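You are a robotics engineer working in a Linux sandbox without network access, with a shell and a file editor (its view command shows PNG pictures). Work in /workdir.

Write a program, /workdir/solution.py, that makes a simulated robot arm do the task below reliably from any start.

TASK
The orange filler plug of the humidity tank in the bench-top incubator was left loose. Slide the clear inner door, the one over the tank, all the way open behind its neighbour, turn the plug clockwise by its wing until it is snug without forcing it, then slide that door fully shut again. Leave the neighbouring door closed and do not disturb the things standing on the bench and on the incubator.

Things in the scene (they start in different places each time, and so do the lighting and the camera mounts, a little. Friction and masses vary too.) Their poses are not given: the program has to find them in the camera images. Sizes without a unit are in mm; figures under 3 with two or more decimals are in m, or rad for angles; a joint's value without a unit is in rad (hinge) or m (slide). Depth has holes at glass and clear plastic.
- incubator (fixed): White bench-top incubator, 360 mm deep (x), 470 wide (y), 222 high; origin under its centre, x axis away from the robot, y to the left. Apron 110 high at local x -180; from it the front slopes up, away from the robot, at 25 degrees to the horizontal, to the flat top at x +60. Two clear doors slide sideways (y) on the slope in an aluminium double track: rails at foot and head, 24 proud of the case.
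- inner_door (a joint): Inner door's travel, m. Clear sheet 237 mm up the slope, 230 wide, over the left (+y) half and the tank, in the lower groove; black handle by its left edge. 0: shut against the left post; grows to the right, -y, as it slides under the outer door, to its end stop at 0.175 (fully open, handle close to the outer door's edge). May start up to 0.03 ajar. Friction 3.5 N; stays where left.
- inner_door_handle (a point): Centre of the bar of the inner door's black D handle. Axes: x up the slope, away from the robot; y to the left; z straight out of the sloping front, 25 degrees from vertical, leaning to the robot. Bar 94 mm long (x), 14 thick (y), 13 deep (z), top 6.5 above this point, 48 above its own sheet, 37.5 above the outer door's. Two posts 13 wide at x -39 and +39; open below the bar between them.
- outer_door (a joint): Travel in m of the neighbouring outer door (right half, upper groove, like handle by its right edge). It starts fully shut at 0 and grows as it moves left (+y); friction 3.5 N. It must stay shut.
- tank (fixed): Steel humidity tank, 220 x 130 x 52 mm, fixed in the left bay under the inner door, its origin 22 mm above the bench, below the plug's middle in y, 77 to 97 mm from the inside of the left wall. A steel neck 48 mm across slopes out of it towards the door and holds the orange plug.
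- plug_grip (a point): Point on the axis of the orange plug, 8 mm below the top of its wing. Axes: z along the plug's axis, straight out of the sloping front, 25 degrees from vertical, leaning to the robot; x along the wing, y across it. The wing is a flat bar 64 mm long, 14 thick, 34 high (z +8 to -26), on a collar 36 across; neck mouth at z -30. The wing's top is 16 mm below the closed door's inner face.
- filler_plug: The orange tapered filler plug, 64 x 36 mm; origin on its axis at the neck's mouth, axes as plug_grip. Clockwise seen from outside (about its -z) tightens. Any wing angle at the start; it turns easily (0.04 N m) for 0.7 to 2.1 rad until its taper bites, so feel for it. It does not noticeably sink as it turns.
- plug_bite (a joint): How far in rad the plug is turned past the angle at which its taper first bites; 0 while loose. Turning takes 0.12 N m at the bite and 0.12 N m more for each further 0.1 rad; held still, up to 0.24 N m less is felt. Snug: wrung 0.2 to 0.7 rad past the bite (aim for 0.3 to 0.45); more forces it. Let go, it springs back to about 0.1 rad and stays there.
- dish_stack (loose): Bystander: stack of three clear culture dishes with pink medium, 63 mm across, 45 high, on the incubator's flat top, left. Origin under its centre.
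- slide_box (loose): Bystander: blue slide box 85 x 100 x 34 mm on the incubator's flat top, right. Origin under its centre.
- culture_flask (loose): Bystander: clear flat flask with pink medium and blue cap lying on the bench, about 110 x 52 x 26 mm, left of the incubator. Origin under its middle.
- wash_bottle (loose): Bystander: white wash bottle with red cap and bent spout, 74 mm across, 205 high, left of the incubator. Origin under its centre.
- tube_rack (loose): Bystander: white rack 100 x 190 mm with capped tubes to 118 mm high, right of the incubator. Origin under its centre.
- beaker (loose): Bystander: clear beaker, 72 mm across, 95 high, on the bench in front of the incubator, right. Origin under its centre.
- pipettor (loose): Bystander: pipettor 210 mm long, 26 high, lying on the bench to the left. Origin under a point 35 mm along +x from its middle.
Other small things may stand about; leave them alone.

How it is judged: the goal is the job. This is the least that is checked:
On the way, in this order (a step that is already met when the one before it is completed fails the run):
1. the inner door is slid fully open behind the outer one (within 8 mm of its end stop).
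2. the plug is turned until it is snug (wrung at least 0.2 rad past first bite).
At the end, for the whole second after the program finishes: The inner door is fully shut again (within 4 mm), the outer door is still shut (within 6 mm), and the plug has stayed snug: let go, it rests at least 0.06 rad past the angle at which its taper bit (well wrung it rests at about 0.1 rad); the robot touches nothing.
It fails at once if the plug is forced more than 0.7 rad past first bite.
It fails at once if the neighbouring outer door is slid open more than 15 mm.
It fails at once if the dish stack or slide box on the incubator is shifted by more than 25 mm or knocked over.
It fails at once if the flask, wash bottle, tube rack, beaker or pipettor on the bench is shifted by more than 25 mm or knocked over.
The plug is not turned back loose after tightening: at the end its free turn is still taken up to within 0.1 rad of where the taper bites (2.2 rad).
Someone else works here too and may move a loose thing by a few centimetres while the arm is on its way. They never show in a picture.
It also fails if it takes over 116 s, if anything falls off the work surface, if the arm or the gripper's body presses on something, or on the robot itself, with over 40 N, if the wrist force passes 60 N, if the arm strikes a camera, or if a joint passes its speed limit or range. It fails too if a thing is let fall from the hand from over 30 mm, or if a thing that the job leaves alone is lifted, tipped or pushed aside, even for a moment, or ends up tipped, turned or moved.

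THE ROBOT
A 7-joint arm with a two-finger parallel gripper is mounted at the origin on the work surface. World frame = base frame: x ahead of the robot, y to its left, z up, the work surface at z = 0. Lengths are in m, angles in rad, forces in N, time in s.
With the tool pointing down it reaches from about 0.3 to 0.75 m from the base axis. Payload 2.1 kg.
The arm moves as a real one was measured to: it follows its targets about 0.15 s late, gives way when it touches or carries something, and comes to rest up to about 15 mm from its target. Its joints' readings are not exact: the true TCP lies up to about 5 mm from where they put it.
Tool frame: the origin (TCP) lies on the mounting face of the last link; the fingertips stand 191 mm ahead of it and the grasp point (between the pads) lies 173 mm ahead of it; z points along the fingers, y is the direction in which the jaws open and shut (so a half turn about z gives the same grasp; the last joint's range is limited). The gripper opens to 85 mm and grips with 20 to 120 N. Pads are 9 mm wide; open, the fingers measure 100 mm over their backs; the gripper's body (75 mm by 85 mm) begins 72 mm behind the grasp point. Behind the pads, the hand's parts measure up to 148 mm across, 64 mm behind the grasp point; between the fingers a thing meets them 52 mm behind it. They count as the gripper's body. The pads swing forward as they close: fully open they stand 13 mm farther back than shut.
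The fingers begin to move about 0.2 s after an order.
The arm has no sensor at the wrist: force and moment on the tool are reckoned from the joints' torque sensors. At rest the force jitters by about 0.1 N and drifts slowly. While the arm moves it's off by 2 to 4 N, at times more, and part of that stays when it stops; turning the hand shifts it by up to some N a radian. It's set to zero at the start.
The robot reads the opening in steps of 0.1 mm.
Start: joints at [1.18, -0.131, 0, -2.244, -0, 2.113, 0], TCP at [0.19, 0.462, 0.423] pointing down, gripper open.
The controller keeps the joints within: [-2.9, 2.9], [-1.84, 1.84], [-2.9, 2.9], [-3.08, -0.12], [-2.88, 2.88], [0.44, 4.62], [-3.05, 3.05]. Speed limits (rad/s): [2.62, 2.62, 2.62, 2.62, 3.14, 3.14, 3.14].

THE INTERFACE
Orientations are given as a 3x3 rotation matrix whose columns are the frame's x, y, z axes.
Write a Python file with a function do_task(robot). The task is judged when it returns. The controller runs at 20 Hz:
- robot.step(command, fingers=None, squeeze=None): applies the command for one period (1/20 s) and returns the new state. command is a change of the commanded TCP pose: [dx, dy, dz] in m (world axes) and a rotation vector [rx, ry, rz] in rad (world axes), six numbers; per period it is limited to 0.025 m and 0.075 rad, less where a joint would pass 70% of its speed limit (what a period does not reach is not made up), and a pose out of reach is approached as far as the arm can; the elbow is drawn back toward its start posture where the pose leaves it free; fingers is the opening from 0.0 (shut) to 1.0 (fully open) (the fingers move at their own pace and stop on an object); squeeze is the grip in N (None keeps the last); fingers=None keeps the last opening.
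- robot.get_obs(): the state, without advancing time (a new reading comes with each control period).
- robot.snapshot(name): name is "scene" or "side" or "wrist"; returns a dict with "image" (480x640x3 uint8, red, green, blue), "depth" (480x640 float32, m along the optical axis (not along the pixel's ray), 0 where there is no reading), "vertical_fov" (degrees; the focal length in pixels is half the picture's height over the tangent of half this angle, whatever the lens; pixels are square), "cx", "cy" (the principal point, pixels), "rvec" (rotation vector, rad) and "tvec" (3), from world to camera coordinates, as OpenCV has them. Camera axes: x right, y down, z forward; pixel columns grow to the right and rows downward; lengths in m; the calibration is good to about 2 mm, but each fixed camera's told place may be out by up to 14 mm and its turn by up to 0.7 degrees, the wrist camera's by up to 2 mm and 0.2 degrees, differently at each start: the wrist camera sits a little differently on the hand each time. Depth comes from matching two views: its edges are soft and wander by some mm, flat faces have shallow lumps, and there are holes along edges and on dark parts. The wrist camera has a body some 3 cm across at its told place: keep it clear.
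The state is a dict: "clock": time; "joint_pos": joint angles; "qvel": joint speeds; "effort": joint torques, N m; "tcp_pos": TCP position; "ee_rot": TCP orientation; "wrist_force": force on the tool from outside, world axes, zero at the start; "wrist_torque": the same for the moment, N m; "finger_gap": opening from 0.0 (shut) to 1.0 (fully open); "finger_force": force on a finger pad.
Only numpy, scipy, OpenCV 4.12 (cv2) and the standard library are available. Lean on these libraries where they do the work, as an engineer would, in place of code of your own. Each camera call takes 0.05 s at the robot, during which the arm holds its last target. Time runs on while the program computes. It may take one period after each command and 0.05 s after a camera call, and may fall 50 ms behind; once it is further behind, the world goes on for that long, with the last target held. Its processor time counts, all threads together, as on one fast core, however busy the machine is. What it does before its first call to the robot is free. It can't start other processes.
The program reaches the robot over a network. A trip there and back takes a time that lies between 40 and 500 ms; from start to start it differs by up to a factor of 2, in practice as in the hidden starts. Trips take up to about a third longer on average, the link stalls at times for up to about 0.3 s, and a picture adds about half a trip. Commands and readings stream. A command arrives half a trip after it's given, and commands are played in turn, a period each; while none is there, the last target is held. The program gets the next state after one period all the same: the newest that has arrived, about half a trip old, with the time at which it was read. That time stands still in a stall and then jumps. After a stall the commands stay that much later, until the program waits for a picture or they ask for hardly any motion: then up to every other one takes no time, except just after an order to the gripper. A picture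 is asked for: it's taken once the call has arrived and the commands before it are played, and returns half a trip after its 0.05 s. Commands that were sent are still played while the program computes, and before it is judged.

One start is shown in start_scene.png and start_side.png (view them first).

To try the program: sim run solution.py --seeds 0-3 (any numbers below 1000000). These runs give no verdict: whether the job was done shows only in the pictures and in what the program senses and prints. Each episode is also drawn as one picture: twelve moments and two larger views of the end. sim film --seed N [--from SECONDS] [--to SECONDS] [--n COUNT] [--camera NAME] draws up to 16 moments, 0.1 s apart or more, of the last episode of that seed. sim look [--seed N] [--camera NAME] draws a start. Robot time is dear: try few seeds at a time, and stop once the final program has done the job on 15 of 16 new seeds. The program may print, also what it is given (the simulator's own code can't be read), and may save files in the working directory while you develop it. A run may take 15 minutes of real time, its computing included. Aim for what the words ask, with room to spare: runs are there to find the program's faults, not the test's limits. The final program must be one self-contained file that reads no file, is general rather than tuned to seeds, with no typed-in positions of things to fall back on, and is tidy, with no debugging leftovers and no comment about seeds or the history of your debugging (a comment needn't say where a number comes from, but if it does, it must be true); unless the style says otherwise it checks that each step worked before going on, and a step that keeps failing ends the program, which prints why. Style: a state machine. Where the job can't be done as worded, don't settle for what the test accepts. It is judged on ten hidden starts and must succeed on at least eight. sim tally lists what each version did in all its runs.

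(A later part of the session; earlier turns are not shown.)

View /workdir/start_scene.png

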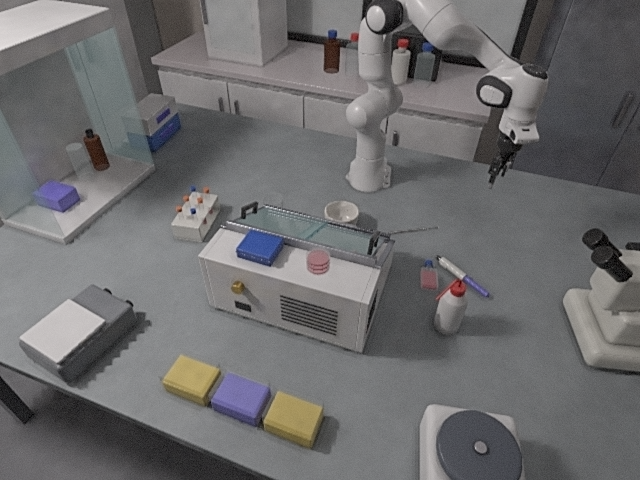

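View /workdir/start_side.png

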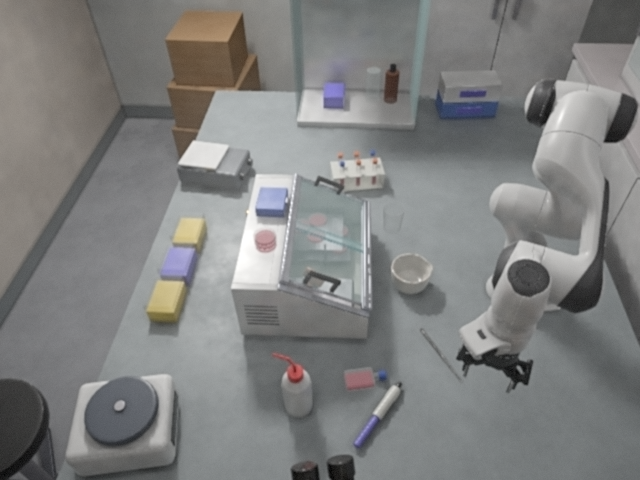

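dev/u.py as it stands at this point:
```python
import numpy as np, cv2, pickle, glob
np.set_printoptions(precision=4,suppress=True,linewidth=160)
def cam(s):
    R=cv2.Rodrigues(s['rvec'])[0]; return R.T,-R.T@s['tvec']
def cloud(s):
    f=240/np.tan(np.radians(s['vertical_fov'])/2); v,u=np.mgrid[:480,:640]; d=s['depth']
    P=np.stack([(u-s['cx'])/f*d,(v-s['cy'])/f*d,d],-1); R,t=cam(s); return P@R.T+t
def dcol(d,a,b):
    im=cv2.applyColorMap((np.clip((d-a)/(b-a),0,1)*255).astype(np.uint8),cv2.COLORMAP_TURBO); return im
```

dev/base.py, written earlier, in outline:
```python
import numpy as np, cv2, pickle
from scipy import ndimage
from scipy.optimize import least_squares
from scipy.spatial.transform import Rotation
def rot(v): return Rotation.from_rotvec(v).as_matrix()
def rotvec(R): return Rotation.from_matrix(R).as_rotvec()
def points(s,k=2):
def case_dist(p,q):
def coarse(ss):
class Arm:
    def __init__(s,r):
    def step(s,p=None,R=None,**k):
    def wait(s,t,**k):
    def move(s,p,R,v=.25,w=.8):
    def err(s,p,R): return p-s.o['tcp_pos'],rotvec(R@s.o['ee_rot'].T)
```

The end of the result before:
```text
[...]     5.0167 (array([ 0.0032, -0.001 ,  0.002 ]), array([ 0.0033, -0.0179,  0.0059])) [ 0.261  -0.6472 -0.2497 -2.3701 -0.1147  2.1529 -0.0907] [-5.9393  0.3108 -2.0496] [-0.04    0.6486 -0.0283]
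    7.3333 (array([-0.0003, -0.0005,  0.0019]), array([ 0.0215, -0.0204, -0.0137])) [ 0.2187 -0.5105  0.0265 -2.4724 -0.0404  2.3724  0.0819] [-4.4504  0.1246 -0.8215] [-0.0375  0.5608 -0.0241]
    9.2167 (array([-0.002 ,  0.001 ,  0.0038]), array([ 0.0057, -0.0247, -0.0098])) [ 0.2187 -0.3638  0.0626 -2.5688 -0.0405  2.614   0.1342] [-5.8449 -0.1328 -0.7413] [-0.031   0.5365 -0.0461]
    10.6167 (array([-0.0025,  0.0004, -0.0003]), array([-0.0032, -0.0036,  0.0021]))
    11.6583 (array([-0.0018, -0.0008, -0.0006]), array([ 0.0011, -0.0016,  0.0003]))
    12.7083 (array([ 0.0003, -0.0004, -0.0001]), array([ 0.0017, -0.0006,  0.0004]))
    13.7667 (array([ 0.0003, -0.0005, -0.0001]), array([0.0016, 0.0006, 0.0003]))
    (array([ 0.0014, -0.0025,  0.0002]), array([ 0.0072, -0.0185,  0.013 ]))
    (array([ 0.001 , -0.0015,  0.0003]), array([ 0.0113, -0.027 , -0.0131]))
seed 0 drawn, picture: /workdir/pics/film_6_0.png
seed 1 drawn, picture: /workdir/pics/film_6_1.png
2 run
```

```bash
cd /workdir/dev; python3 -c "import matplotlib; print(matplotlib.__version__)"; cat > a1.py <<'E'
from u import *
from base import *
rows=[]
for f in sorted(glob.glob('w_*.pkl')):
    d=pickle.load(open(f,'rb')); O,F=frame(d['q'])
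    S=[d['S'][i] for i in(0,1,3)]
    rows.append(np.hstack([s['image'][...,::-1] for s in S]))
    rows.append(np.hstack([dcol(((cloud(s)-O)@F)[...,2],-.03,.08)*(s['depth']>0)[...,None].astype(np.uint8) for s in S]))
    L=[l for l in d['log'] if l['tag']=='spin']
    for l in L[::5]: print(l['clock'],round(l['joint_pos'][6],3),round(l['effort'][6],3),l['ee_rot'].T@l['wrist_torque'],l['wrist_force'])
cv2.imwrite('o.png',np.vstack(rows))
E
python3 a1.py
```

View /workdir/dev/o.png

```text
16.3833 0.612 -0.097 [-0.8572  0.4908  0.3618] [ 4.5052 -6.2465  2.5977]
16.675 0.612 -0.09 [-0.8492  0.4912  0.3738] [ 4.5289 -6.2464  2.5781]
16.925 0.612 -0.37 [-0.8666  0.4878  0.3746] [ 4.5853 -6.3046  2.5559]
17.175 0.604 -0.785 [-0.8382  0.4735  0.3694] [ 4.4384 -6.0891  2.6609]
17.45 0.534 -0.744 [-0.9772  0.3402  0.3355] [ 4.1927 -6.6137  2.1326]
17.6833 0.441 -0.676 [-0.8918  0.0462  0.2639] [ 3.466  -5.8057  1.0485]
17.9167 0.337 -0.666 [-0.5828  0.0334  0.2282] [ 3.7441 -3.9351  1.2167]
18.1917 0.177 -0.636 [-0.4245  0.0361  0.2007] [ 3.8202 -3.2498  1.3761]
18.375 0.052 -0.589 [-0.4178 -0.1012  0.1704] [ 3.6455 -3.0596  1.5451]
18.6583 -0.156 -0.533 [-0.0459 -0.1286  0.1229] [ 2.7822 -1.4008  1.0583]
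18.95 -0.38 -0.461 [ 0.0568 -0.2169  0.0573] [ 2.3979 -1.1198  0.0429]
19.15 -0.533 -0.446 [ 0.284  -0.1554  0.0479] [ 1.5335 -0.5144 -0.0529]
19.4333 -0.741 -0.386 [ 0.7219 -0.1015 -0.0182] [-0.5192  0.386  -1.2068]
19.6917 -0.914 -0.399 [0.8073 0.1158 0.0212] [-1.0226  0.9402 -0.3532]
19.95 -1.062 -0.365 [ 1.0147  0.1697 -0.0197] [-2.3557  0.5366 -0.8238]
20.1917 -1.174 -0.37 [1.0638 0.3412 0.0031] [-2.7753  0.9361 -1.0541]
20.4 -1.245 -0.322 [ 1.1571  0.2555 -0.02  ] [-3.2671 -0.0047 -1.4311]
20.6917 -1.303 -0.329 [ 1.0885  0.3095 -0.0221] [-2.7737 -0.1053 -2.1107]
20.9417 -1.316 -0.34 [ 1.1322  0.3444 -0.0199] [-3.1125 -0.0941 -2.016 ]
21.1833 -1.318 -0.349 [ 1.1241  0.3331 -0.0248] [-3.132  -0.0669 -1.8957]
21.4333 -1.318 -0.355 [ 1.1107  0.3705 -0.0129] [-3.1603  0.13   -1.7202]
21.675 -1.319 -0.356 [ 1.1188  0.3915 -0.0132] [-3.0891  0.1305 -2.0531]
21.925 -1.307 0.461 [ 1.0902  0.3764 -0.0079] [-2.9814  0.2498 -1.3683]
22.15 -1.234 0.407 [ 1.0933  0.3433 -0.0088] [-2.9742  0.5811 -1.7431]
22.4333 -1.128 0.376 [1.016  0.3314 0.0228] [-2.3176  1.2637 -1.4452]
22.6583 -1.073 0.442 [ 0.9978  0.2117 -0.0115] [-2.1351  0.7348 -1.4337]
22.9333 -0.978 0.382 [0.8924 0.2094 0.0099] [-1.481   1.4457 -1.2233]
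23.1917 -0.88 0.409 [ 0.8668  0.0263 -0.0171] [-1.3928  0.6128 -1.0402]
23.4333 -0.788 0.398 [ 0.763   0.0073 -0.0012] [-0.701   0.7557 -0.346 ]
23.6833 -0.691 0.414 [ 0.6373 -0.162  -0.0222] [-0.6212 -0.0243  0.06  ]
23.9417 -0.592 0.38 [ 0.5046 -0.1346  0.014 ] [ 0.6836  0.0874 -0.2901]
24.0583 -0.547 0.379 [ 0.4036 -0.2135  0.0082] [ 0.9587 -0.2839 -1.0151]
24.425 -0.405 0.342 [ 0.0588 -0.2154  0.0569] [ 2.2117 -1.4044  0.8385]
24.6583 -0.33 0.32 [ 0.161  -0.13    0.0828] [ 1.9108 -0.5313  1.1742]
24.925 -0.229 0.315 [ 0.1339 -0.1773  0.0842] [ 1.7933 -0.7948  1.1698]
25.1833 -0.129 0.287 [-0.041  -0.1605  0.1115] [ 2.6407 -1.498   0.6311]
25.4167 -0.038 0.227 [-0.2036 -0.0244  0.1733] [ 3.5428 -1.8254  1.3709]
25.65 0.053 0.199 [-0.3273  0.0062  0.1974] [ 3.6833 -2.5576  1.9339]
25.7833 0.106 0.182 [-0.3432  0.0619  0.219 ] [ 3.655  -2.7218  2.954 ]
26.1583 0.253 0.123 [-0.5925  0.2188  0.274 ] [ 4.4429 -4.2442  2.9351]
26.4083 0.351 0.132 [-0.6926  0.1292  0.2659] [ 3.8141 -4.9611  2.5043]
26.6917 0.462 0.101 [-0.8372  0.1879  0.2869] [ 3.7384 -5.6656  2.2524]
26.9 0.544 -0.021 [-1.0007  0.3366  0.3467] [ 3.9604 -6.8561  2.2796]
27.1917 0.588 0.005 [-0.927   0.4257  0.357 ] [ 4.3458 -6.5965  2.2394]
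15.6667 0.162 0.256 [ 0.0129 -0.5661  0.1111] [-4.9092 -0.7576 -0.7984]
15.9167 0.162 0.215 [ 0.031  -0.5653  0.1135] [-4.9504 -0.7106 -0.765 ]
16.1583 0.162 -0.177 [ 0.0051 -0.5641  0.1266] [-5.0429 -0.9299 -0.7886]
16.4 0.15 -0.577 [ 0.0339 -0.5484  0.1466] [-5.2115 -1.0717 -0.6778]
16.6583 0.081 -0.478 [ 0.0803 -0.53    0.0519] [-5.2324 -0.6026 -0.2758]
16.9167 -0.024 -0.462 [ 0.1593 -0.5458  0.0404] [-4.7461 -0.8565 -0.4503]
17.15 -0.145 -0.383 [ 0.2451 -0.4728 -0.0467] [-4.3199 -0.2027 -0.0624]
17.4 -0.297 -0.368 [ 0.3225 -0.4583 -0.0683] [-3.1633 -0.5707 -0.4237]
17.6167 -0.442 -0.316 [ 0.3998 -0.3885 -0.1158] [-2.662   0.1095 -0.0862]
17.9167 -0.657 -0.289 [ 0.4883 -0.2428 -0.1369] [-1.5276  0.9694  0.6886]
18.1667 -0.841 -0.348 [ 0.4951 -0.1216 -0.0655] [-1.228   0.4618  1.2318]
18.4083 -1.015 -0.372 [ 0.5287 -0.0142 -0.0286] [-0.6294  0.6027  1.6293]
18.6667 -1.186 -0.416 [0.5305 0.0495 0.0204] [0.1479 1.2932 1.4863]
18.8917 -1.323 -0.435 [0.5323 0.1349 0.0413] [0.0975 1.4663 1.5476]
19.1667 -1.468 -0.448 [0.5028 0.2243 0.0634] [0.1251 1.5012 1.7496]
19.4 -1.564 -0.528 [0.489  0.2092 0.1445] [1.3098 2.2051 1.2902]
19.6667 -1.638 -0.486 [0.4833 0.2827 0.1286] [0.4272 2.6763 1.4862]
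19.9167 -1.67 -0.472 [0.477  0.2924 0.0845] [0.3285 2.4442 1.2773]
20.1667 -1.677 -0.469 [0.4684 0.2944 0.0994] [0.2821 2.5955 1.1691]
20.4083 -1.68 -0.475 [0.4759 0.2982 0.1043] [0.2309 2.7379 0.9636]
20.6417 -1.686 -0.472 [0.4738 0.2914 0.099 ] [0.3663 2.5251 1.0911]
20.9083 -1.693 -0.105 [0.4851 0.2965 0.0768] [0.2068 2.459  1.0379]
21.1583 -1.665 0.302 [0.4969 0.2264 0.1038] [0.8017 2.0646 0.9625]
21.4167 -1.584 0.283 [0.5034 0.2293 0.1033] [0.6256 2.4414 1.5299]
21.65 -1.505 0.295 [0.5031 0.1937 0.1015] [0.5841 2.3433 1.6697]
21.9 -1.419 0.342 [0.5052 0.1724 0.0414] [0.1602 2.1671 1.8939]
22.15 -1.332 0.372 [0.5342 0.0626 0.0089] [0.1855 1.852  1.194 ]
22.4167 -1.238 0.394 [ 0.5389  0.0289 -0.0065] [-0.0601  1.3396  1.3395]
22.6667 -1.149 0.441 [ 0.5312  0.0078 -0.0449] [-0.554   1.3744  1.6515]
22.9083 -1.062 0.408 [ 0.518  -0.0473 -0.0161] [-0.0014  1.4065  1.6158]
23.1583 -0.972 0.477 [ 0.492  -0.0661 -0.0805] [-0.8699  1.3131  1.6104]
23.4167 -0.877 0.436 [ 0.4875 -0.1718 -0.0599] [-0.7325  0.7889  1.2498]
23.65 -0.791 0.467 [ 0.4675 -0.2303 -0.0805] [-1.1701  0.8518  1.005 ]
23.9083 -0.696 0.461 [ 0.4536 -0.3373 -0.0658] [-1.1821  0.1976  0.2979]
24.15 -0.605 0.493 [ 0.4181 -0.3652 -0.0935] [-2.2354 -0.0699  0.2082]
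24.4167 -0.506 0.514 [ 0.3805 -0.4398 -0.1324] [-2.9038  0.0781 -0.0862]
24.6583 -0.414 0.485 [ 0.3408 -0.4611 -0.0832] [-2.7545  0.0495 -0.4671]
24.9083 -0.32 0.441 [ 0.2772 -0.4837 -0.0356] [-3.0496 -0.4826 -0.2749]
25.1667 -0.222 0.428 [ 0.2122 -0.5114 -0.0346] [-3.0857 -0.1867 -0.0941]
25.4083 -0.129 0.406 [ 0.1693 -0.5467 -0.0172] [-3.8798 -0.1474 -0.4826]
25.6583 -0.034 0.384 [ 0.1422 -0.5815  0.003 ] [-4.063  -0.0556 -0.9853]
25.9 0.057 0.296 [ 0.08   -0.6059 -0.011 ] [-4.5518  0.6194 -1.2332]
26.1667 0.089 0.311 [ 0.0614 -0.6242  0.0515] [-4.5219  0.135  -1.33  ]
26.4167 0.095 0.312 [ 0.0542 -0.6427  0.043 ] [-4.4192  0.0771 -1.5014]
Traceback (most recent call last):
  File "<string>", line 1, in <module>
    import matplotlib; print(matplotlib.__version__)
    ^^^^^^^^^^^^^^^^^
ModuleNotFoundError: No module named 'matplotlib'
```

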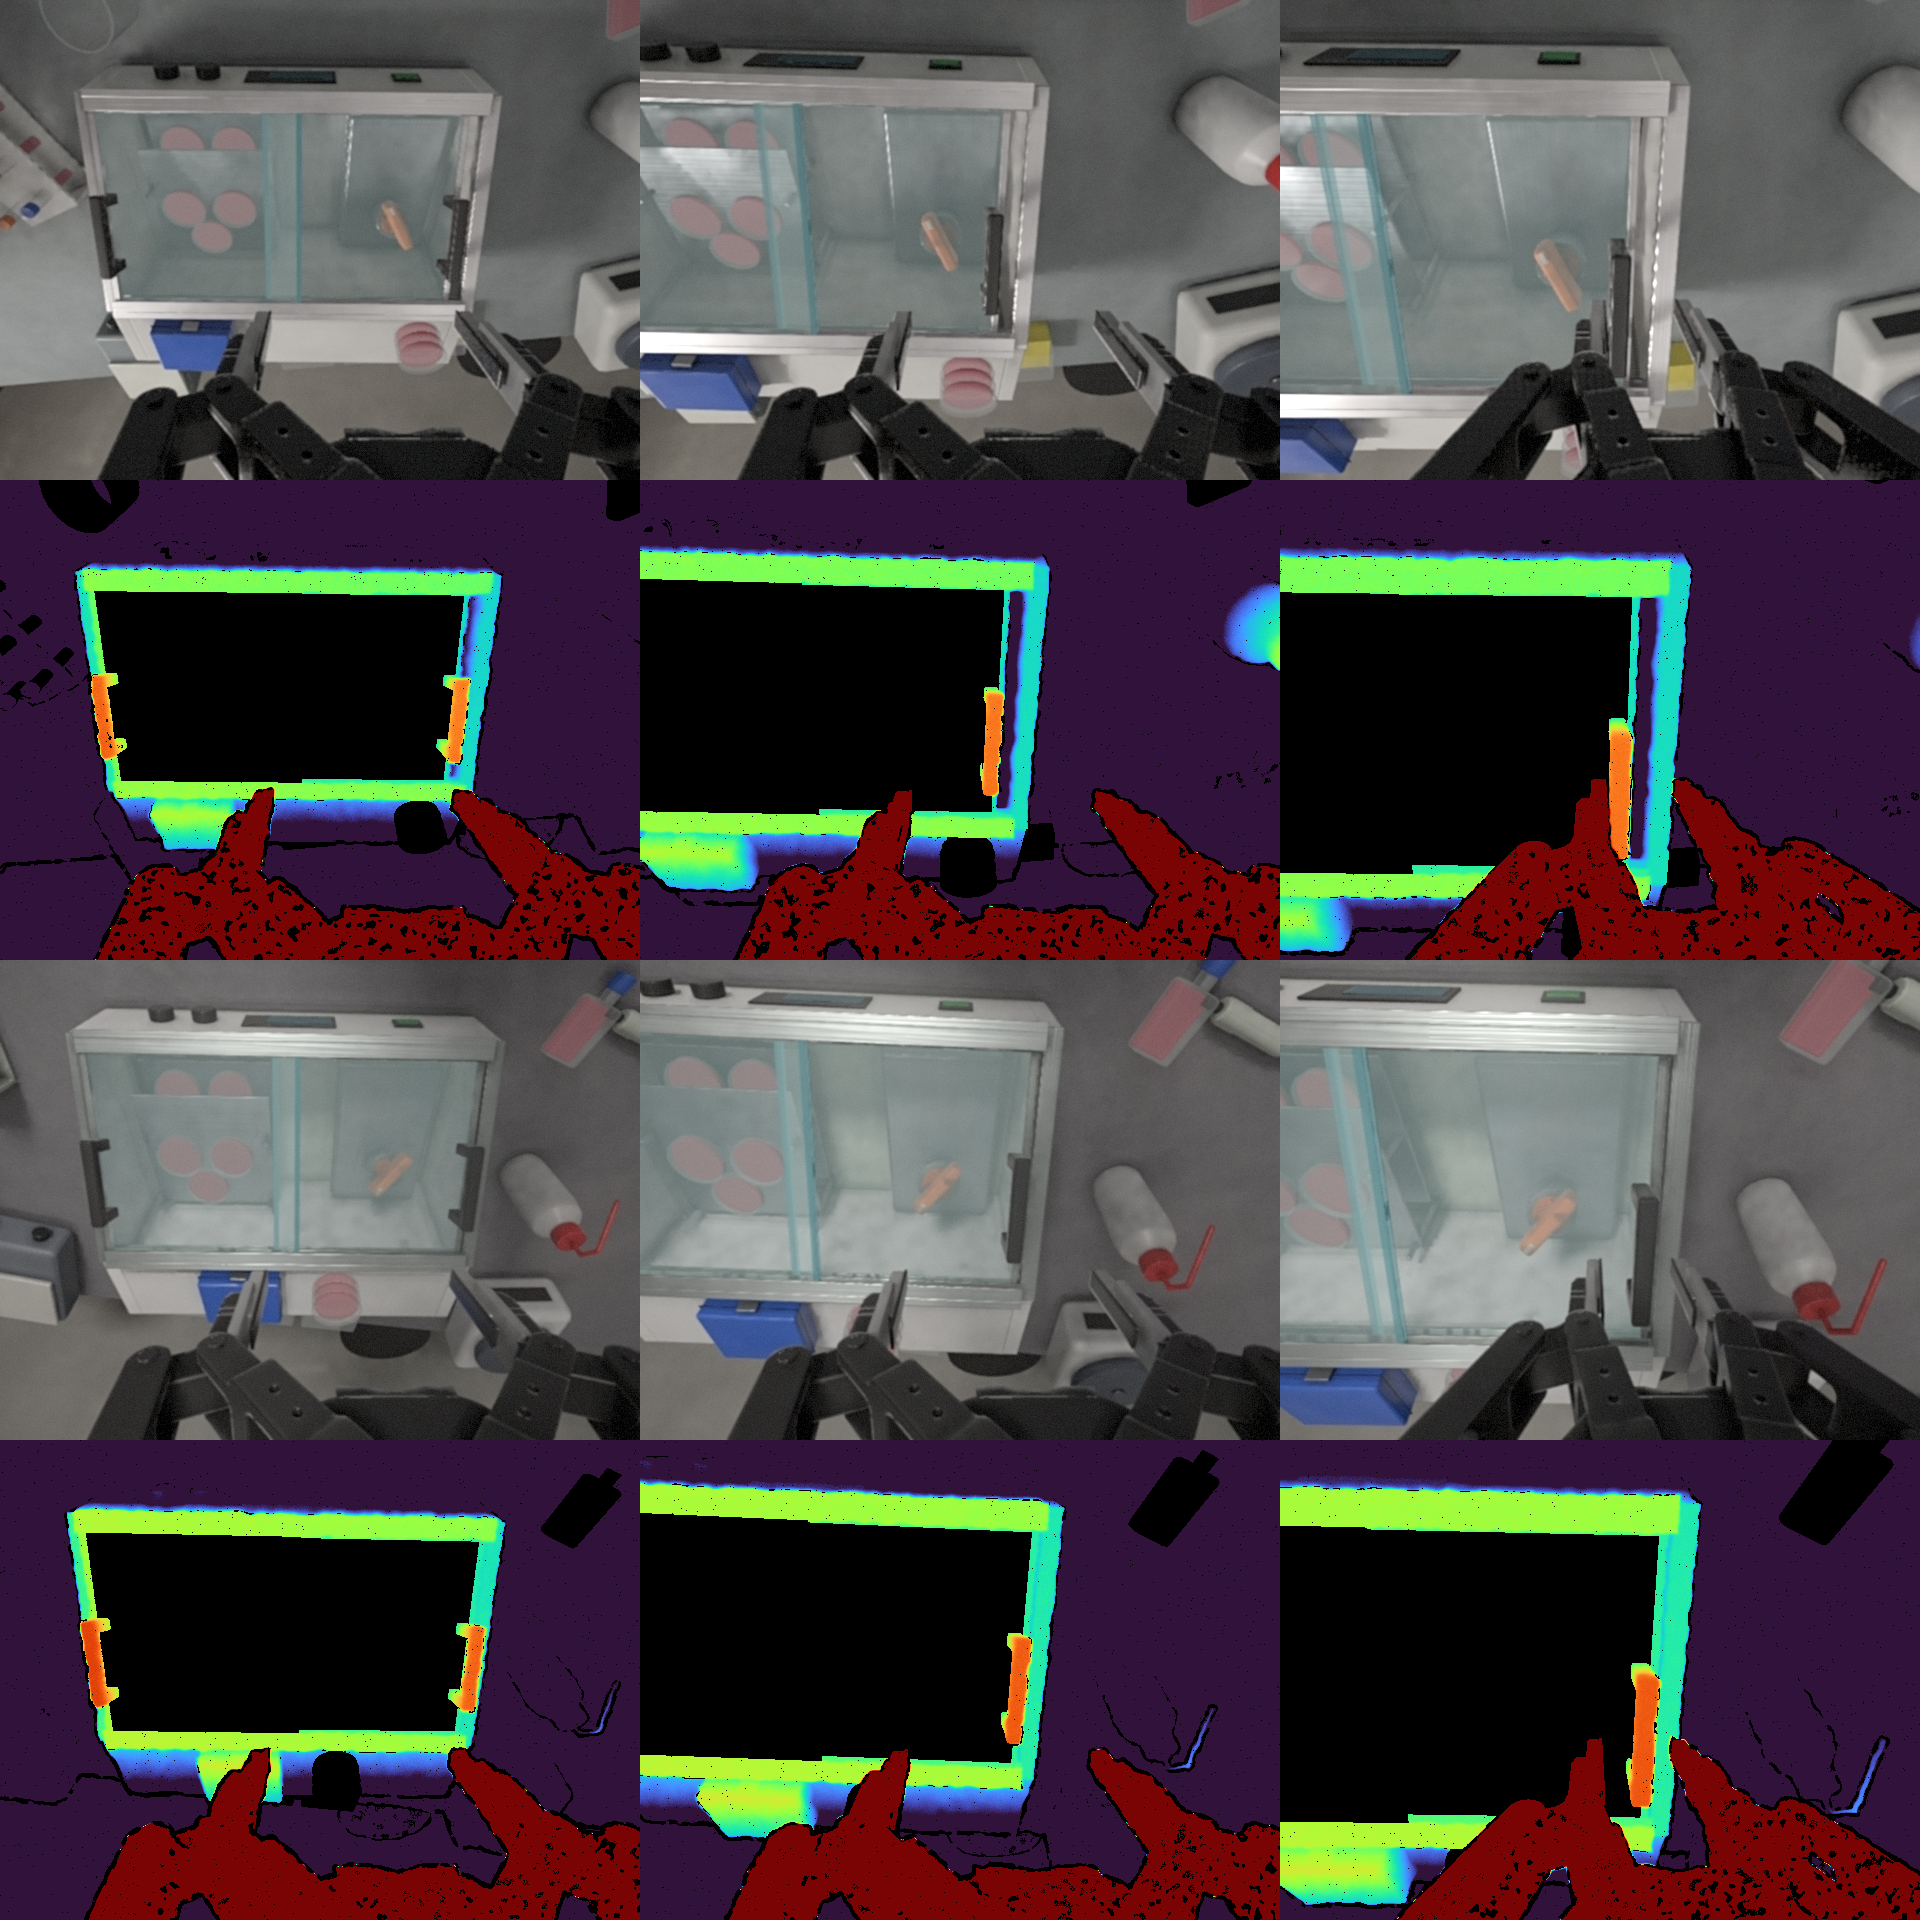

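```bash
cd /workdir; cat > solution.py <<'E'
"""Open the incubator's inner door, make the filler plug snug, and shut the door again.

The fixed cameras place the incubator roughly, the wrist camera finds the handles and the
plug, and the door's stops and the plug's bite are found by feel. Units: m, rad, N, s.
"""
from collections import Counter
from enum import Enum, auto
from typing import NamedTuple

import cv2
import numpy as np
from scipy import ndimage
from scipy.optimize import least_squares
from scipy.spatial.transform import Rotation

cv2.setNumThreads(1)

# Robot
PERIOD = 0.05
GRASP_REACH = 0.173           # from the TCP to the grasp point
FULL_GAP = 0.085
READY_GAP = 0.040             # opening with which a bar is approached and left

# Incubator; heights on its front are measured straight out of the slope
CASE_DEPTH, CASE_WIDTH, CASE_HEIGHT = 0.360, 0.470, 0.222
APRON_HEIGHT = 0.110
TOP_MIDDLE_X = 0.120
SLOPE = np.radians(25)
SLOPE_LENGTH = 0.240 / np.cos(SLOPE)
RAIL_HEIGHT = 0.024
DOOR_TRAVEL = 0.175
DOOR_AJAR = 0.030
HANDLE_LENGTH = 0.094
WING_LENGTH = 0.064
BAR_THICKNESS = 0.014         # of both the handle and the wing

# Door
HANDLE_GRIP_DEPTH = 0.002     # shallow, so that the fingertips pass over the outer door
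HANDLE_SQUEEZE = 50
STOP_FORCE = 9.0              # push beyond the sliding friction that marks an end stop

# Plug
WING_GRIP_DEPTH = 0.007
WING_SQUEEZE = 120
FREE_TORQUE = 0.04
BITE_TORQUE = 0.12
TAPER_STIFFNESS = 1.2         # N m per rad past the bite
LONGEST_TURN = 2.7            # longest free turn, the wring, and some give in the grip
WRING_AIM = 0.38
WRING_AT_REST = 0.10

HOVER = 0.045                 # height of the grasp point over the handles when travelling
ATTEMPTS = 3


class StepFailed(Exception):
    """A step did not have the effect it should have had."""


def require(condition, reason):
    if not condition:
        raise StepFailed(reason)


# ---------------------------------------------------------------------------- geometry

def rotation(vector):
    return Rotation.from_rotvec(vector).as_matrix()


def rotation_vector(matrix):
    return Rotation.from_matrix(matrix).as_rotvec()


def wrap_half_turn(angle):
    """The direction of a symmetrical bar, within a quarter turn of zero."""
    return (angle + np.pi / 2) % np.pi - np.pi / 2


class Front(NamedTuple):
    """Frame of the sloping front: from the middle of its foot, x up it, y left, z out."""
    origin: np.ndarray
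    axes: np.ndarray

    @classmethod
    def at(cls, origin, yaw):
        return cls(origin, rotation([0, 0, yaw]) @ rotation([0, -SLOPE, 0]))

    def to_local(self, points):
        return (points - self.origin) @ self.axes

    def to_world(self, point):
        return self.origin + self.axes @ point

    def hand_pose(self, point, spin=0.0):
        """The hand pointing into the front at a local point, turned clockwise by spin."""
        return self.to_world(point), self.axes @ np.diag([1, -1, -1]) @ rotation([0, 0, spin])

    def spin_of(self, hand_axes, near):
        """The spin of a hand orientation, within a half turn of near."""
        x, y, _ = hand_axes[:, 0] @ self.axes
        return near + (np.arctan2(-y, x) - near + np.pi) % (2 * np.pi) - np.pi


class Bar(NamedTuple):
    """Top face of a handle or of the wing, in the front's frame; spin is clockwise."""
    top: np.ndarray
    spin: float
    length: float


# -------------------------------------------------------------------------- perception

def point_cloud(shot, stride=1, mask=True):
    """World points of the pixels that have a depth reading and lie in the mask."""
    focal = shot["depth"].shape[0] / 2 / np.tan(np.radians(shot["vertical_fov"]) / 2)
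    rows, cols = stride * np.array(np.nonzero(((shot["depth"] > 0) & mask)[::stride, ::stride]))
    rays = np.c_[(cols - shot["cx"]) / focal, (rows - shot["cy"]) / focal, np.ones(len(rows))]
    return (rays * shot["depth"][rows, cols, None] - shot["tvec"]) @ rotation(shot["rvec"])


def largest_cluster(points, cell, what):
    """The biggest group of points that hang together in x and y."""
    require(len(points) >= 50, f"{what} is not in view")
    cells = ((points[:, :2] - points[:, :2].min(axis=0)) / cell).astype(int)
    grid = np.zeros(cells.max(axis=0) + 1, bool)
    grid[tuple(cells.T)] = True
    labels = ndimage.label(ndimage.binary_opening(grid, np.ones((2, 2))))[0][tuple(cells.T)]
    require(labels.any(), f"{what} is not in view")
    return points[labels == np.bincount(labels[labels > 0]).argmax()]


def points_over_bench(shot):
    """A fixed camera's points ahead of the robot, levelled on the bench, up to the case's top."""
    points = point_cloud(shot, stride=2)
    points = points[(points[:, 0] > 0.2) & (points[:, 0] < 1.05) & (abs(points[:, 1]) < 0.6)]
    bench = points[abs(points[:, 2]) < 0.04][::10]
    require(len(bench) >= 50, "the bench is not in view")
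    plane = least_squares(lambda c: bench[:, :2] @ c[:2] + c[2] - bench[:, 2],
                          [0, 0, np.median(bench[:, 2])], loss="cauchy", f_scale=0.004).x
    points[:, 2] -= points[:, :2] @ plane[:2] + plane[2]
    return points[(points[:, 2] > 0.04) & (points[:, 2] < CASE_HEIGHT + 0.012)]


def distance_to_case(pose, points):
    """Signed distance from points to the outside of a case standing at (x, y, yaw)."""
    x, y, z = ((points - [pose[0], pose[1], 0]) @ rotation([0, 0, pose[2]])).T
    slope = (z - APRON_HEIGHT) * np.cos(SLOPE) - (x + CASE_DEPTH / 2) * np.sin(SLOPE)
    return np.max([abs(x) - CASE_DEPTH / 2, abs(y) - CASE_WIDTH / 2, z - CASE_HEIGHT, slope], 0)


def find_front(shots):
    """Fit the case to the fixed cameras' depth, starting from its flat top."""
    points = np.vstack([points_over_bench(shot) for shot in shots])
    top = largest_cluster(points[points[:, 2] > CASE_HEIGHT - 0.012], 0.012, "the incubator")
    (x, y), (first, second), degrees = cv2.minAreaRect(top[:, :2].astype(np.float32))
    yaw = wrap_half_turn(np.radians(degrees if first < second else degrees + 90))
    pose = [x - TOP_MIDDLE_X * np.cos(yaw), y - TOP_MIDDLE_X * np.sin(yaw), yaw]
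    near = points[abs(distance_to_case(pose, points)) < 0.04]
    fit = least_squares(distance_to_case, pose, args=(near,), loss="cauchy", f_scale=0.006)
    require(np.mean(abs(fit.fun) < 0.012) > 0.6, "nothing in view has the incubator's shape")
    x, y, yaw = fit.x
    return Front.at([x, y, 0] + rotation([0, 0, yaw]) @ [-CASE_DEPTH / 2, 0, APRON_HEIGHT], yaw)


def fit_bar(points, length, what):
    """Find the top face of a bar of known length among points in the front's frame."""
    points = largest_cluster(points, 0.003, what)
    face = points[abs(points[:, 2] - np.percentile(points[:, 2], 85)) < 0.004]
    require(len(face) >= 50, f"too little of {what} is seen")
    axes = np.linalg.eigh(np.cov(face[:, :2].T))[1]
    low, high = np.percentile(face[:, :2] @ axes, [2, 98], axis=0)
    bar = Bar(top=np.r_[axes @ (low + high) / 2, np.median(face[:, 2])],
              spin=wrap_half_turn(np.arctan2(-axes[1, 1], axes[0, 1])),
              length=(high - low)[1] / 0.96)
    require(abs(bar.length - length) < 0.012, f"{what} seems {bar.length * 1000:.0f} mm long")
    return bar


def find_handle(shot, front, y_from, y_to):
    """Middle of the top of the handle that stands between two values of the front's y."""
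    points = front.to_local(point_cloud(shot))
    low = [0.04, y_from, RAIL_HEIGHT + 0.018]
    high = [SLOPE_LENGTH - 0.04, y_to, RAIL_HEIGHT + 0.052]
    inside = np.all((points > low) & (points < high), axis=1)
    return fit_bar(points[inside], HANDLE_LENGTH, "the door's handle").top


def find_wing(shot, front):
    """The top of the orange thing in the open left bay."""
    hue, saturation, _ = cv2.split(cv2.cvtColor(shot["image"], cv2.COLOR_RGB2HSV))
    points = front.to_local(point_cloud(shot, mask=(hue >= 3) & (hue <= 30) & (saturation > 50)))
    low, high = [0.02, 0.03, -0.05], [SLOPE_LENGTH - 0.02, CASE_WIDTH / 2, 0.01]
    inside = np.all((points > low) & (points < high), axis=1)
    return fit_bar(points[inside], WING_LENGTH, "the plug's wing")


# ------------------------------------------------------------------------------ motion

class Arm:
    """Moves the grasp point; a learnt trim makes up for where the arm comes to rest."""

    def __init__(self, robot):
        self.robot = robot
        self.state = robot.get_obs()
        self.sent = self.state["tcp_pos"], self.state["ee_rot"]
        self.goal = self.position, self.state["ee_rot"]
        self.trim_shift, self.trim_turn = np.zeros(3), np.zeros(3)

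    @property
    def position(self):
        return self.state["tcp_pos"] + GRASP_REACH * self.state["ee_rot"][:, 2]

    @property
    def force(self):
        return self.state["wrist_force"]

    @property
    def twist(self):
        """The moment that resists a clockwise spin of the hand."""
        return -self.state["wrist_torque"] @ self.state["ee_rot"][:, 2]

    @property
    def gap(self):
        return self.state["finger_gap"] * FULL_GAP

    def step(self, point, axes, **gripper):
        """Aim at a nearby pose for one period."""
        self.goal = point, axes
        axes = rotation(self.trim_turn) @ axes
        tcp = point + self.trim_shift - GRASP_REACH * axes[:, 2]
        command = np.r_[tcp - self.sent[0], rotation_vector(axes @ self.sent[1].T)]
        self.sent = tcp, axes
        self.state = self.robot.step(command, **gripper)

    def wait(self, seconds):
        for _ in range(round(seconds / PERIOD)):
            self.step(*self.goal)

    def look(self):
        """Take a wrist picture at rest. It also lets the readings catch up with the commands."""
        self.wait(0.35)
        shot = self.robot.snapshot("wrist")
        self.wait(PERIOD)
        return shot

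    def move(self, point, axes, speed=0.25, force_limit=None):
        """Go smoothly along a straight line, giving up if the force changes by force_limit."""
        start, start_axes = self.goal
        start_force = self.force
        turn = rotation_vector(axes @ start_axes.T)
        seconds = np.pi / 2 * max(np.linalg.norm(point - start) / speed,
                                  np.linalg.norm(turn) / 0.9, 0.1)
        for phase in np.linspace(0, np.pi, int(seconds / PERIOD) + 2)[1:]:
            share = (1 - np.cos(phase)) / 2
            self.step(start + share * (point - start), rotation(share * turn) @ start_axes)
            require(force_limit is None or np.linalg.norm(self.force - start_force) < force_limit,
                    "the hand met something on its way")

    def settle(self, tolerance=0.001):
        """Trim the commands until the free hand rests at its goal."""
        for _ in range(4):
            self.look()
            shift = self.goal[0] - self.position
            turn = rotation_vector(self.goal[1] @ self.state["ee_rot"].T)
            if np.linalg.norm(shift) < tolerance and np.linalg.norm(turn) < 10 * tolerance:
                return
            require(np.linalg.norm(shift) < 0.03, "the arm does not reach its goal")
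            self.trim_shift += 0.9 * shift
            self.trim_turn += 0.9 * turn
        self.look()
        require(np.linalg.norm(self.goal[0] - self.position) < 0.005, "the arm does not settle")

    def set_gap(self, gap, squeeze=None):
        """Order an opening and wait until the fingers have stopped."""
        self.step(*self.goal, fingers=gap / FULL_GAP, squeeze=squeeze)
        self.look()
        for _ in range(10):
            clock, before = self.state["clock"], self.gap
            self.wait(0.2)
            if self.state["clock"] > clock + 0.1 and abs(self.gap - before) < 0.0003:
                return


# ----------------------------------------------------------------------- state machine

class State(Enum):
    FIND_INCUBATOR = auto()
    FIND_DOORS = auto()
    OPEN_DOOR = auto()
    FIND_PLUG = auto()
    REHEARSE_TURN = auto()
    TIGHTEN_PLUG = auto()
    SHUT_DOOR = auto()
    CHECK_DOORS = auto()
    DONE = auto()
    FAILED = auto()


class Job:
    """One method per state. Points are in the front's frame."""

    def __init__(self, robot):
        self.robot = robot
        self.arm = Arm(robot)
        self.front = None
        self.spin = 0.0               # commanded spin of the hand
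        self.engaged = False          # the fingers are down at the handle or the wing
        self.handle = None            # the inner door's handle, where it was last seen
        self.handle_start = None
        self.handle_open = None
        self.outer_handle = None
        self.wing = None
        self.idle_twist = None        # spins, and the moments read there with an empty hand

    def run(self):
        # state: (action, next state, state to go back to if the action fails)
        table = {
            State.FIND_INCUBATOR: (self.find_incubator, State.FIND_DOORS, State.FIND_INCUBATOR),
            State.FIND_DOORS: (self.find_doors, State.OPEN_DOOR, State.FIND_INCUBATOR),
            State.OPEN_DOOR: (self.open_door, State.FIND_PLUG, State.OPEN_DOOR),
            State.FIND_PLUG: (self.find_plug, State.REHEARSE_TURN, State.FIND_PLUG),
            State.REHEARSE_TURN: (self.rehearse_turn, State.TIGHTEN_PLUG, State.FIND_PLUG),
            State.TIGHTEN_PLUG: (self.tighten_plug, State.SHUT_DOOR, State.FIND_PLUG),
            State.SHUT_DOOR: (self.shut_door, State.CHECK_DOORS, State.SHUT_DOOR),
            State.CHECK_DOORS: (self.check_doors, State.DONE, State.CHECK_DOORS),
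        }
        failures = Counter()
        state = State.FIND_INCUBATOR
        while state in table:
            action, onward, back = table[state]
            try:
                action()
                state = onward
            except StepFailed as reason:
                failures[state] += 1
                self.report(f"{state.name} failed ({failures[state]} of {ATTEMPTS}): {reason}")
                self.let_go()
                state = back if failures[state] < ATTEMPTS else State.FAILED
        self.report("job done" if state is State.DONE else "giving up: that step keeps failing")

    def report(self, text):
        print(f"[{self.arm.state['clock']:5.1f} s] {text}")

    # States

    def find_incubator(self):
        self.front = find_front([self.robot.snapshot(name) for name in ("scene", "side")])

    def find_doors(self):
        """Find both handles, and square the front's frame to the line between them."""
        inner, outer = (self.front.to_world(handle) for handle in self.view_both_handles())
        across = inner - outer
        self.front = Front.at(self.front.origin, np.arctan2(-across[0], across[1]))
        self.handle = self.front.to_local(inner)
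        self.outer_handle = self.front.to_local(outer)

    def open_door(self):
        self.view_handle()
        if self.handle_start is None:
            self.handle_start = self.handle
        farthest = self.handle_start[1] - DOOR_TRAVEL
        self.slide_door(-1, farthest + DOOR_AJAR, farthest)
        travel = self.handle_start[1] - self.handle[1]
        require(travel > DOOR_TRAVEL - DOOR_AJAR - 0.004,
                f"the door stuck after {travel * 1000:.0f} mm")
        self.handle_open = self.handle
        self.report(f"door open at its stop after {travel * 1000:.1f} mm")

    def find_plug(self):
        self.hover([self.handle[0], self.handle[1] + 0.6 * DOOR_TRAVEL])
        self.wing = find_wing(self.arm.look(), self.front)

    def rehearse_turn(self):
        """Make the turn in the air to learn how the moment reading drifts with the spin."""
        mid_range = self.spin - self.arm.state["joint_pos"][6]
        best_start = mid_range - LONGEST_TURN / 2
        start = best_start + wrap_half_turn(self.wing.spin - best_start)
        self.hover(self.wing.top)
        self.spin_to(start + LONGEST_TURN)
        far_view = find_wing(self.arm.look(), self.front)
        spins, twists = self.spin_to(start, rate=0.7)
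        near_view = find_wing(self.arm.look(), self.front)
        require(np.linalg.norm(far_view.top - near_view.top) < 0.010,
                "two views of the plug disagree")
        order = np.argsort(spins)
        self.idle_twist = spins[order], ndimage.gaussian_filter1d(twists[order], 3, mode="nearest")
        # Seen from nearly opposite sides, the error in the camera's mounting cancels.
        self.wing = near_view._replace(top=(far_view.top + near_view.top) / 2,
                                       spin=start + wrap_half_turn(near_view.spin - start))

    def tighten_plug(self):
        self.spin_to(self.wing.spin)
        self.reach(self.wing.top, WING_GRIP_DEPTH)
        zero = self.plug_torque()
        self.clamp(WING_SQUEEZE)
        felt = self.wring(zero)
        held = self.hand_spin()
        self.let_go()
        rest = find_wing(self.arm.look(), self.front).spin
        seen = wrap_half_turn(held - rest) + WRING_AT_REST
        self.report(f"plug turned {held - self.wing.spin:.2f} rad; wrung {felt:.2f} rad by feel, "
                    f"{seen:.2f} rad by its spring-back")
        require(seen > 0.25, "the plug did not spring back as a snug one does")

    def shut_door(self):
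        self.view_handle()
        shut = self.handle_open[1] + DOOR_TRAVEL
        self.slide_door(+1, shut, shut)
        travel = self.handle[1] - self.handle_open[1]
        require(travel > DOOR_TRAVEL - 0.004, f"the door came back only {travel * 1000:.0f} mm")
        self.report(f"door shut against its post after {travel * 1000:.1f} mm")

    def check_doors(self):
        _, outer = self.view_both_handles()
        moved = outer[1] - self.outer_handle[1]
        require(moved < 0.005, f"the outer door has moved by {moved * 1000:.0f} mm")

    # Moves

    def hand_spin(self):
        return self.front.spin_of(self.arm.state["ee_rot"], self.spin)

    def spin_to(self, spin, rate=1.1):
        """Spin the hand on the spot; returns the spins and moments read on the way."""
        point = self.front.to_local(self.arm.goal[0])
        ramp = np.linspace(self.spin, spin, int(abs(spin - self.spin) / rate / PERIOD) + 2)
        readings = []
        for self.spin in ndimage.uniform_filter1d(np.pad(ramp, 3, "edge"), 7, mode="nearest"):
            self.arm.step(*self.front.hand_pose(point, self.spin))
            readings.append((self.hand_spin(), self.arm.twist))
        return np.array(readings).T

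    def hover(self, point):
        """Travel, clear of the handles, to above a point, with the jaws opening along the track."""
        if abs(self.spin) > 0.01:
            self.spin_to(0.0)
        self.arm.move(*self.front.hand_pose([point[0], point[1], self.handle[2] + HOVER]))

    def view_both_handles(self):
        self.arm.move(*self.front.hand_pose([0.15, 0.02, 0.29]), speed=0.35)
        shot = self.arm.look()
        edge = CASE_WIDTH / 2 + 0.01
        return find_handle(shot, self.front, 0, edge), find_handle(shot, self.front, -edge, 0)

    def view_handle(self):
        self.hover(self.handle)
        y = self.handle[1]
        self.handle = find_handle(self.arm.look(), self.front, y - 0.04, y + 0.04)

    def reach(self, top, depth):
        """From above a bar, lower the parted fingers to either side of it."""
        self.arm.step(*self.arm.goal, fingers=READY_GAP / FULL_GAP)
        self.engaged = True
        self.arm.move(*self.front.hand_pose(top + [0, 0, 0.028], self.spin), speed=0.12)
        self.arm.settle(tolerance=0.003)
        self.arm.move(*self.front.hand_pose(top - [0, 0, depth], self.spin),
                      speed=0.04, force_limit=15)
        self.arm.settle()

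    def clamp(self, squeeze):
        self.arm.set_gap(0.0, squeeze)
        require(abs(self.arm.gap - BAR_THICKNESS) < 0.005,
                f"the fingers closed to {self.arm.gap * 1000:.0f} mm, not on the bar")

    def let_go(self):
        """Part the fingers and draw them straight out."""
        if self.engaged:
            self.arm.set_gap(READY_GAP)
            x, y, _ = self.front.to_local(self.arm.goal[0])
            self.arm.move(*self.front.hand_pose([x, y, self.handle[2] + HOVER], self.spin),
                          speed=0.12)
            self.engaged = False

    def slide_door(self, direction, nearest, farthest):
        """Slide the door until it is felt to meet a stop, expected between two values of y."""
        self.reach(self.handle, HANDLE_GRIP_DEPTH)
        self.clamp(HANDLE_SQUEEZE)
        along = direction * self.front.axes[:, 1]
        pushes = []

        def advance(speed):
            self.handle = self.handle + [0, direction * speed * PERIOD, 0]
            self.arm.step(*self.front.hand_pose(self.handle - [0, 0, HANDLE_GRIP_DEPTH]))
            pushes.append(-self.arm.force @ along)

        speed, creep = 0.0, 0.008
        while (left := direction * (nearest - self.handle[1])) > 0:
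            speed = min(speed + 0.005, 0.05, creep + 1.5 * left)
            advance(speed)
            require(pushes[-1] - pushes[0] < 22, "the door jams")
        advance(creep)
        while pushes[-1] - np.percentile(pushes[-60:], 20) < STOP_FORCE:
            require(direction * (self.handle[1] - farthest) < 0.03, "no end stop was felt")
            advance(creep)
        self.let_go()
        self.view_handle()

    def plug_torque(self):
        return self.arm.twist - np.interp(self.hand_spin(), *self.idle_twist)

    def wring(self, zero):
        """Turn the plug clockwise until its torque shows it is snug; returns the wring felt."""
        point = self.front.to_local(self.arm.goal[0])
        last = self.spin + LONGEST_TURN
        torques, bites = [], []
        for _ in range(round(25 / PERIOD)):
            torques.append(self.plug_torque() - zero)
            wrung = max(0.0, (torques[-1] - BITE_TORQUE) / TAPER_STIFFNESS)
            bites.append(self.hand_spin() - wrung)
            bite = np.median(bites[-5:])
            if self.hand_spin() - bite > WRING_AIM - 0.03:
                self.arm.look()
                return self.hand_spin() - bite
            require(self.spin < last + 0.1, "the plug never bit")
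            self.spin += np.clip(bite + WRING_AIM + 0.02 - self.spin, 0.001, 0.25 * PERIOD)
            self.arm.step(*self.front.hand_pose(point, self.spin))
        raise StepFailed("the plug does not get snug")


def do_task(robot):
    Job(robot).run()
E
cat > dev/wrap.py <<'E'

import pickle as _pk
class _Proxy:
    def __init__(s,r): s.r=r; s.log=[]; s.shots=[]; s.job=None; s.id=None
    def _tag(s):
        import sys
        f=sys._getframe(2); n=[]
        while f and f.f_code.co_name!='run': n.append(f.f_code.co_name); f=f.f_back
        return '/'.join(n[::-1])
    def get_obs(s): return s.r.get_obs()
    def step(s,c,**k):
        o=s.r.step(c,**k); j=s.job
        s.log.append(dict(o,tag=s._tag(),goal=j.arm.goal,spin=j.spin)); return o
    def snapshot(s,n):
        x=s.r.snapshot(n); t=s._tag()
        if s.id is None: s.id=int(abs(x['tvec'][0])*1e6)%100000
        if 'settle' not in t: s.shots.append(dict(x,tag=t,i=len(s.log)))
        return x
def do_task(robot):
    p=_Proxy(robot); j=p.job=Job(p)
    try: j.run()
    finally:
        print('id',p.id)
        _pk.dump(dict(log=p.log,shots=p.shots,front=tuple(j.front),idle=j.idle_twist,wing=j.wing and tuple(j.wing)),open('/workdir/dev/r_%d.pkl'%p.id,'wb'))
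E
cat solution.py dev/wrap.py > dev/t.py; sim run dev/t.py --seeds 0-1
```

```text
seed 0: ran (98.43 s, 0.05 s of it while the program computed)
  peaks (forces smoothed over 0.04 s; joint_speed as a share of its limit): {'wrist_N': 17.31, 'joint_speed': 0.35}
  printed:
    [ 25.0 s] door open at its stop after 161.2 mm
    [ 42.6 s] TIGHTEN_PLUG failed (1 of 3): the fingers closed to 9 mm, not on the bar
    [ 73.5 s] plug turned 1.33 rad; wrung 0.37 rad by feel, 0.45 rad by its spring-back
    [ 94.7 s] SHUT_DOOR failed (1 of 3): the door's handle seems 78 mm long
    [ 95.8 s] SHUT_DOOR failed (2 of 3): the door's handle seems 78 mm long
    [ 96.8 s] SHUT_DOOR failed (3 of 3): the door's handle seems 78 mm long
    [ 96.8 s] giving up: that step keeps failing
    id 99227
seed 1: ran (71.9 s, 0.07 s of it while the program computed)
  peaks (forces smoothed over 0.04 s; joint_speed as a share of its limit): {'wrist_N': 15.27, 'joint_speed': 0.32}
  printed:
    [ 24.7 s] door open at its stop after 175.1 mm
    [ 50.7 s] plug turned 1.69 rad; wrung 0.38 rad by feel, 0.34 rad by its spring-back
    [ 66.8 s] SHUT_DOOR failed (1 of 3): no end stop was felt
    [ 69.5 s] SHUT_DOOR failed (2 of 3): the door's handle seems 73 mm long
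    [ 70.4 s] SHUT_DOOR failed (3 of 3): the door's handle seems 75 mm long
    [ 70.4 s] giving up: that step keeps failing
    id 90590
seed 0 drawn, picture: /workdir/pics/film_8_0.png
seed 1 drawn, picture: /workdir/pics/film_8_1.png
2 run
```

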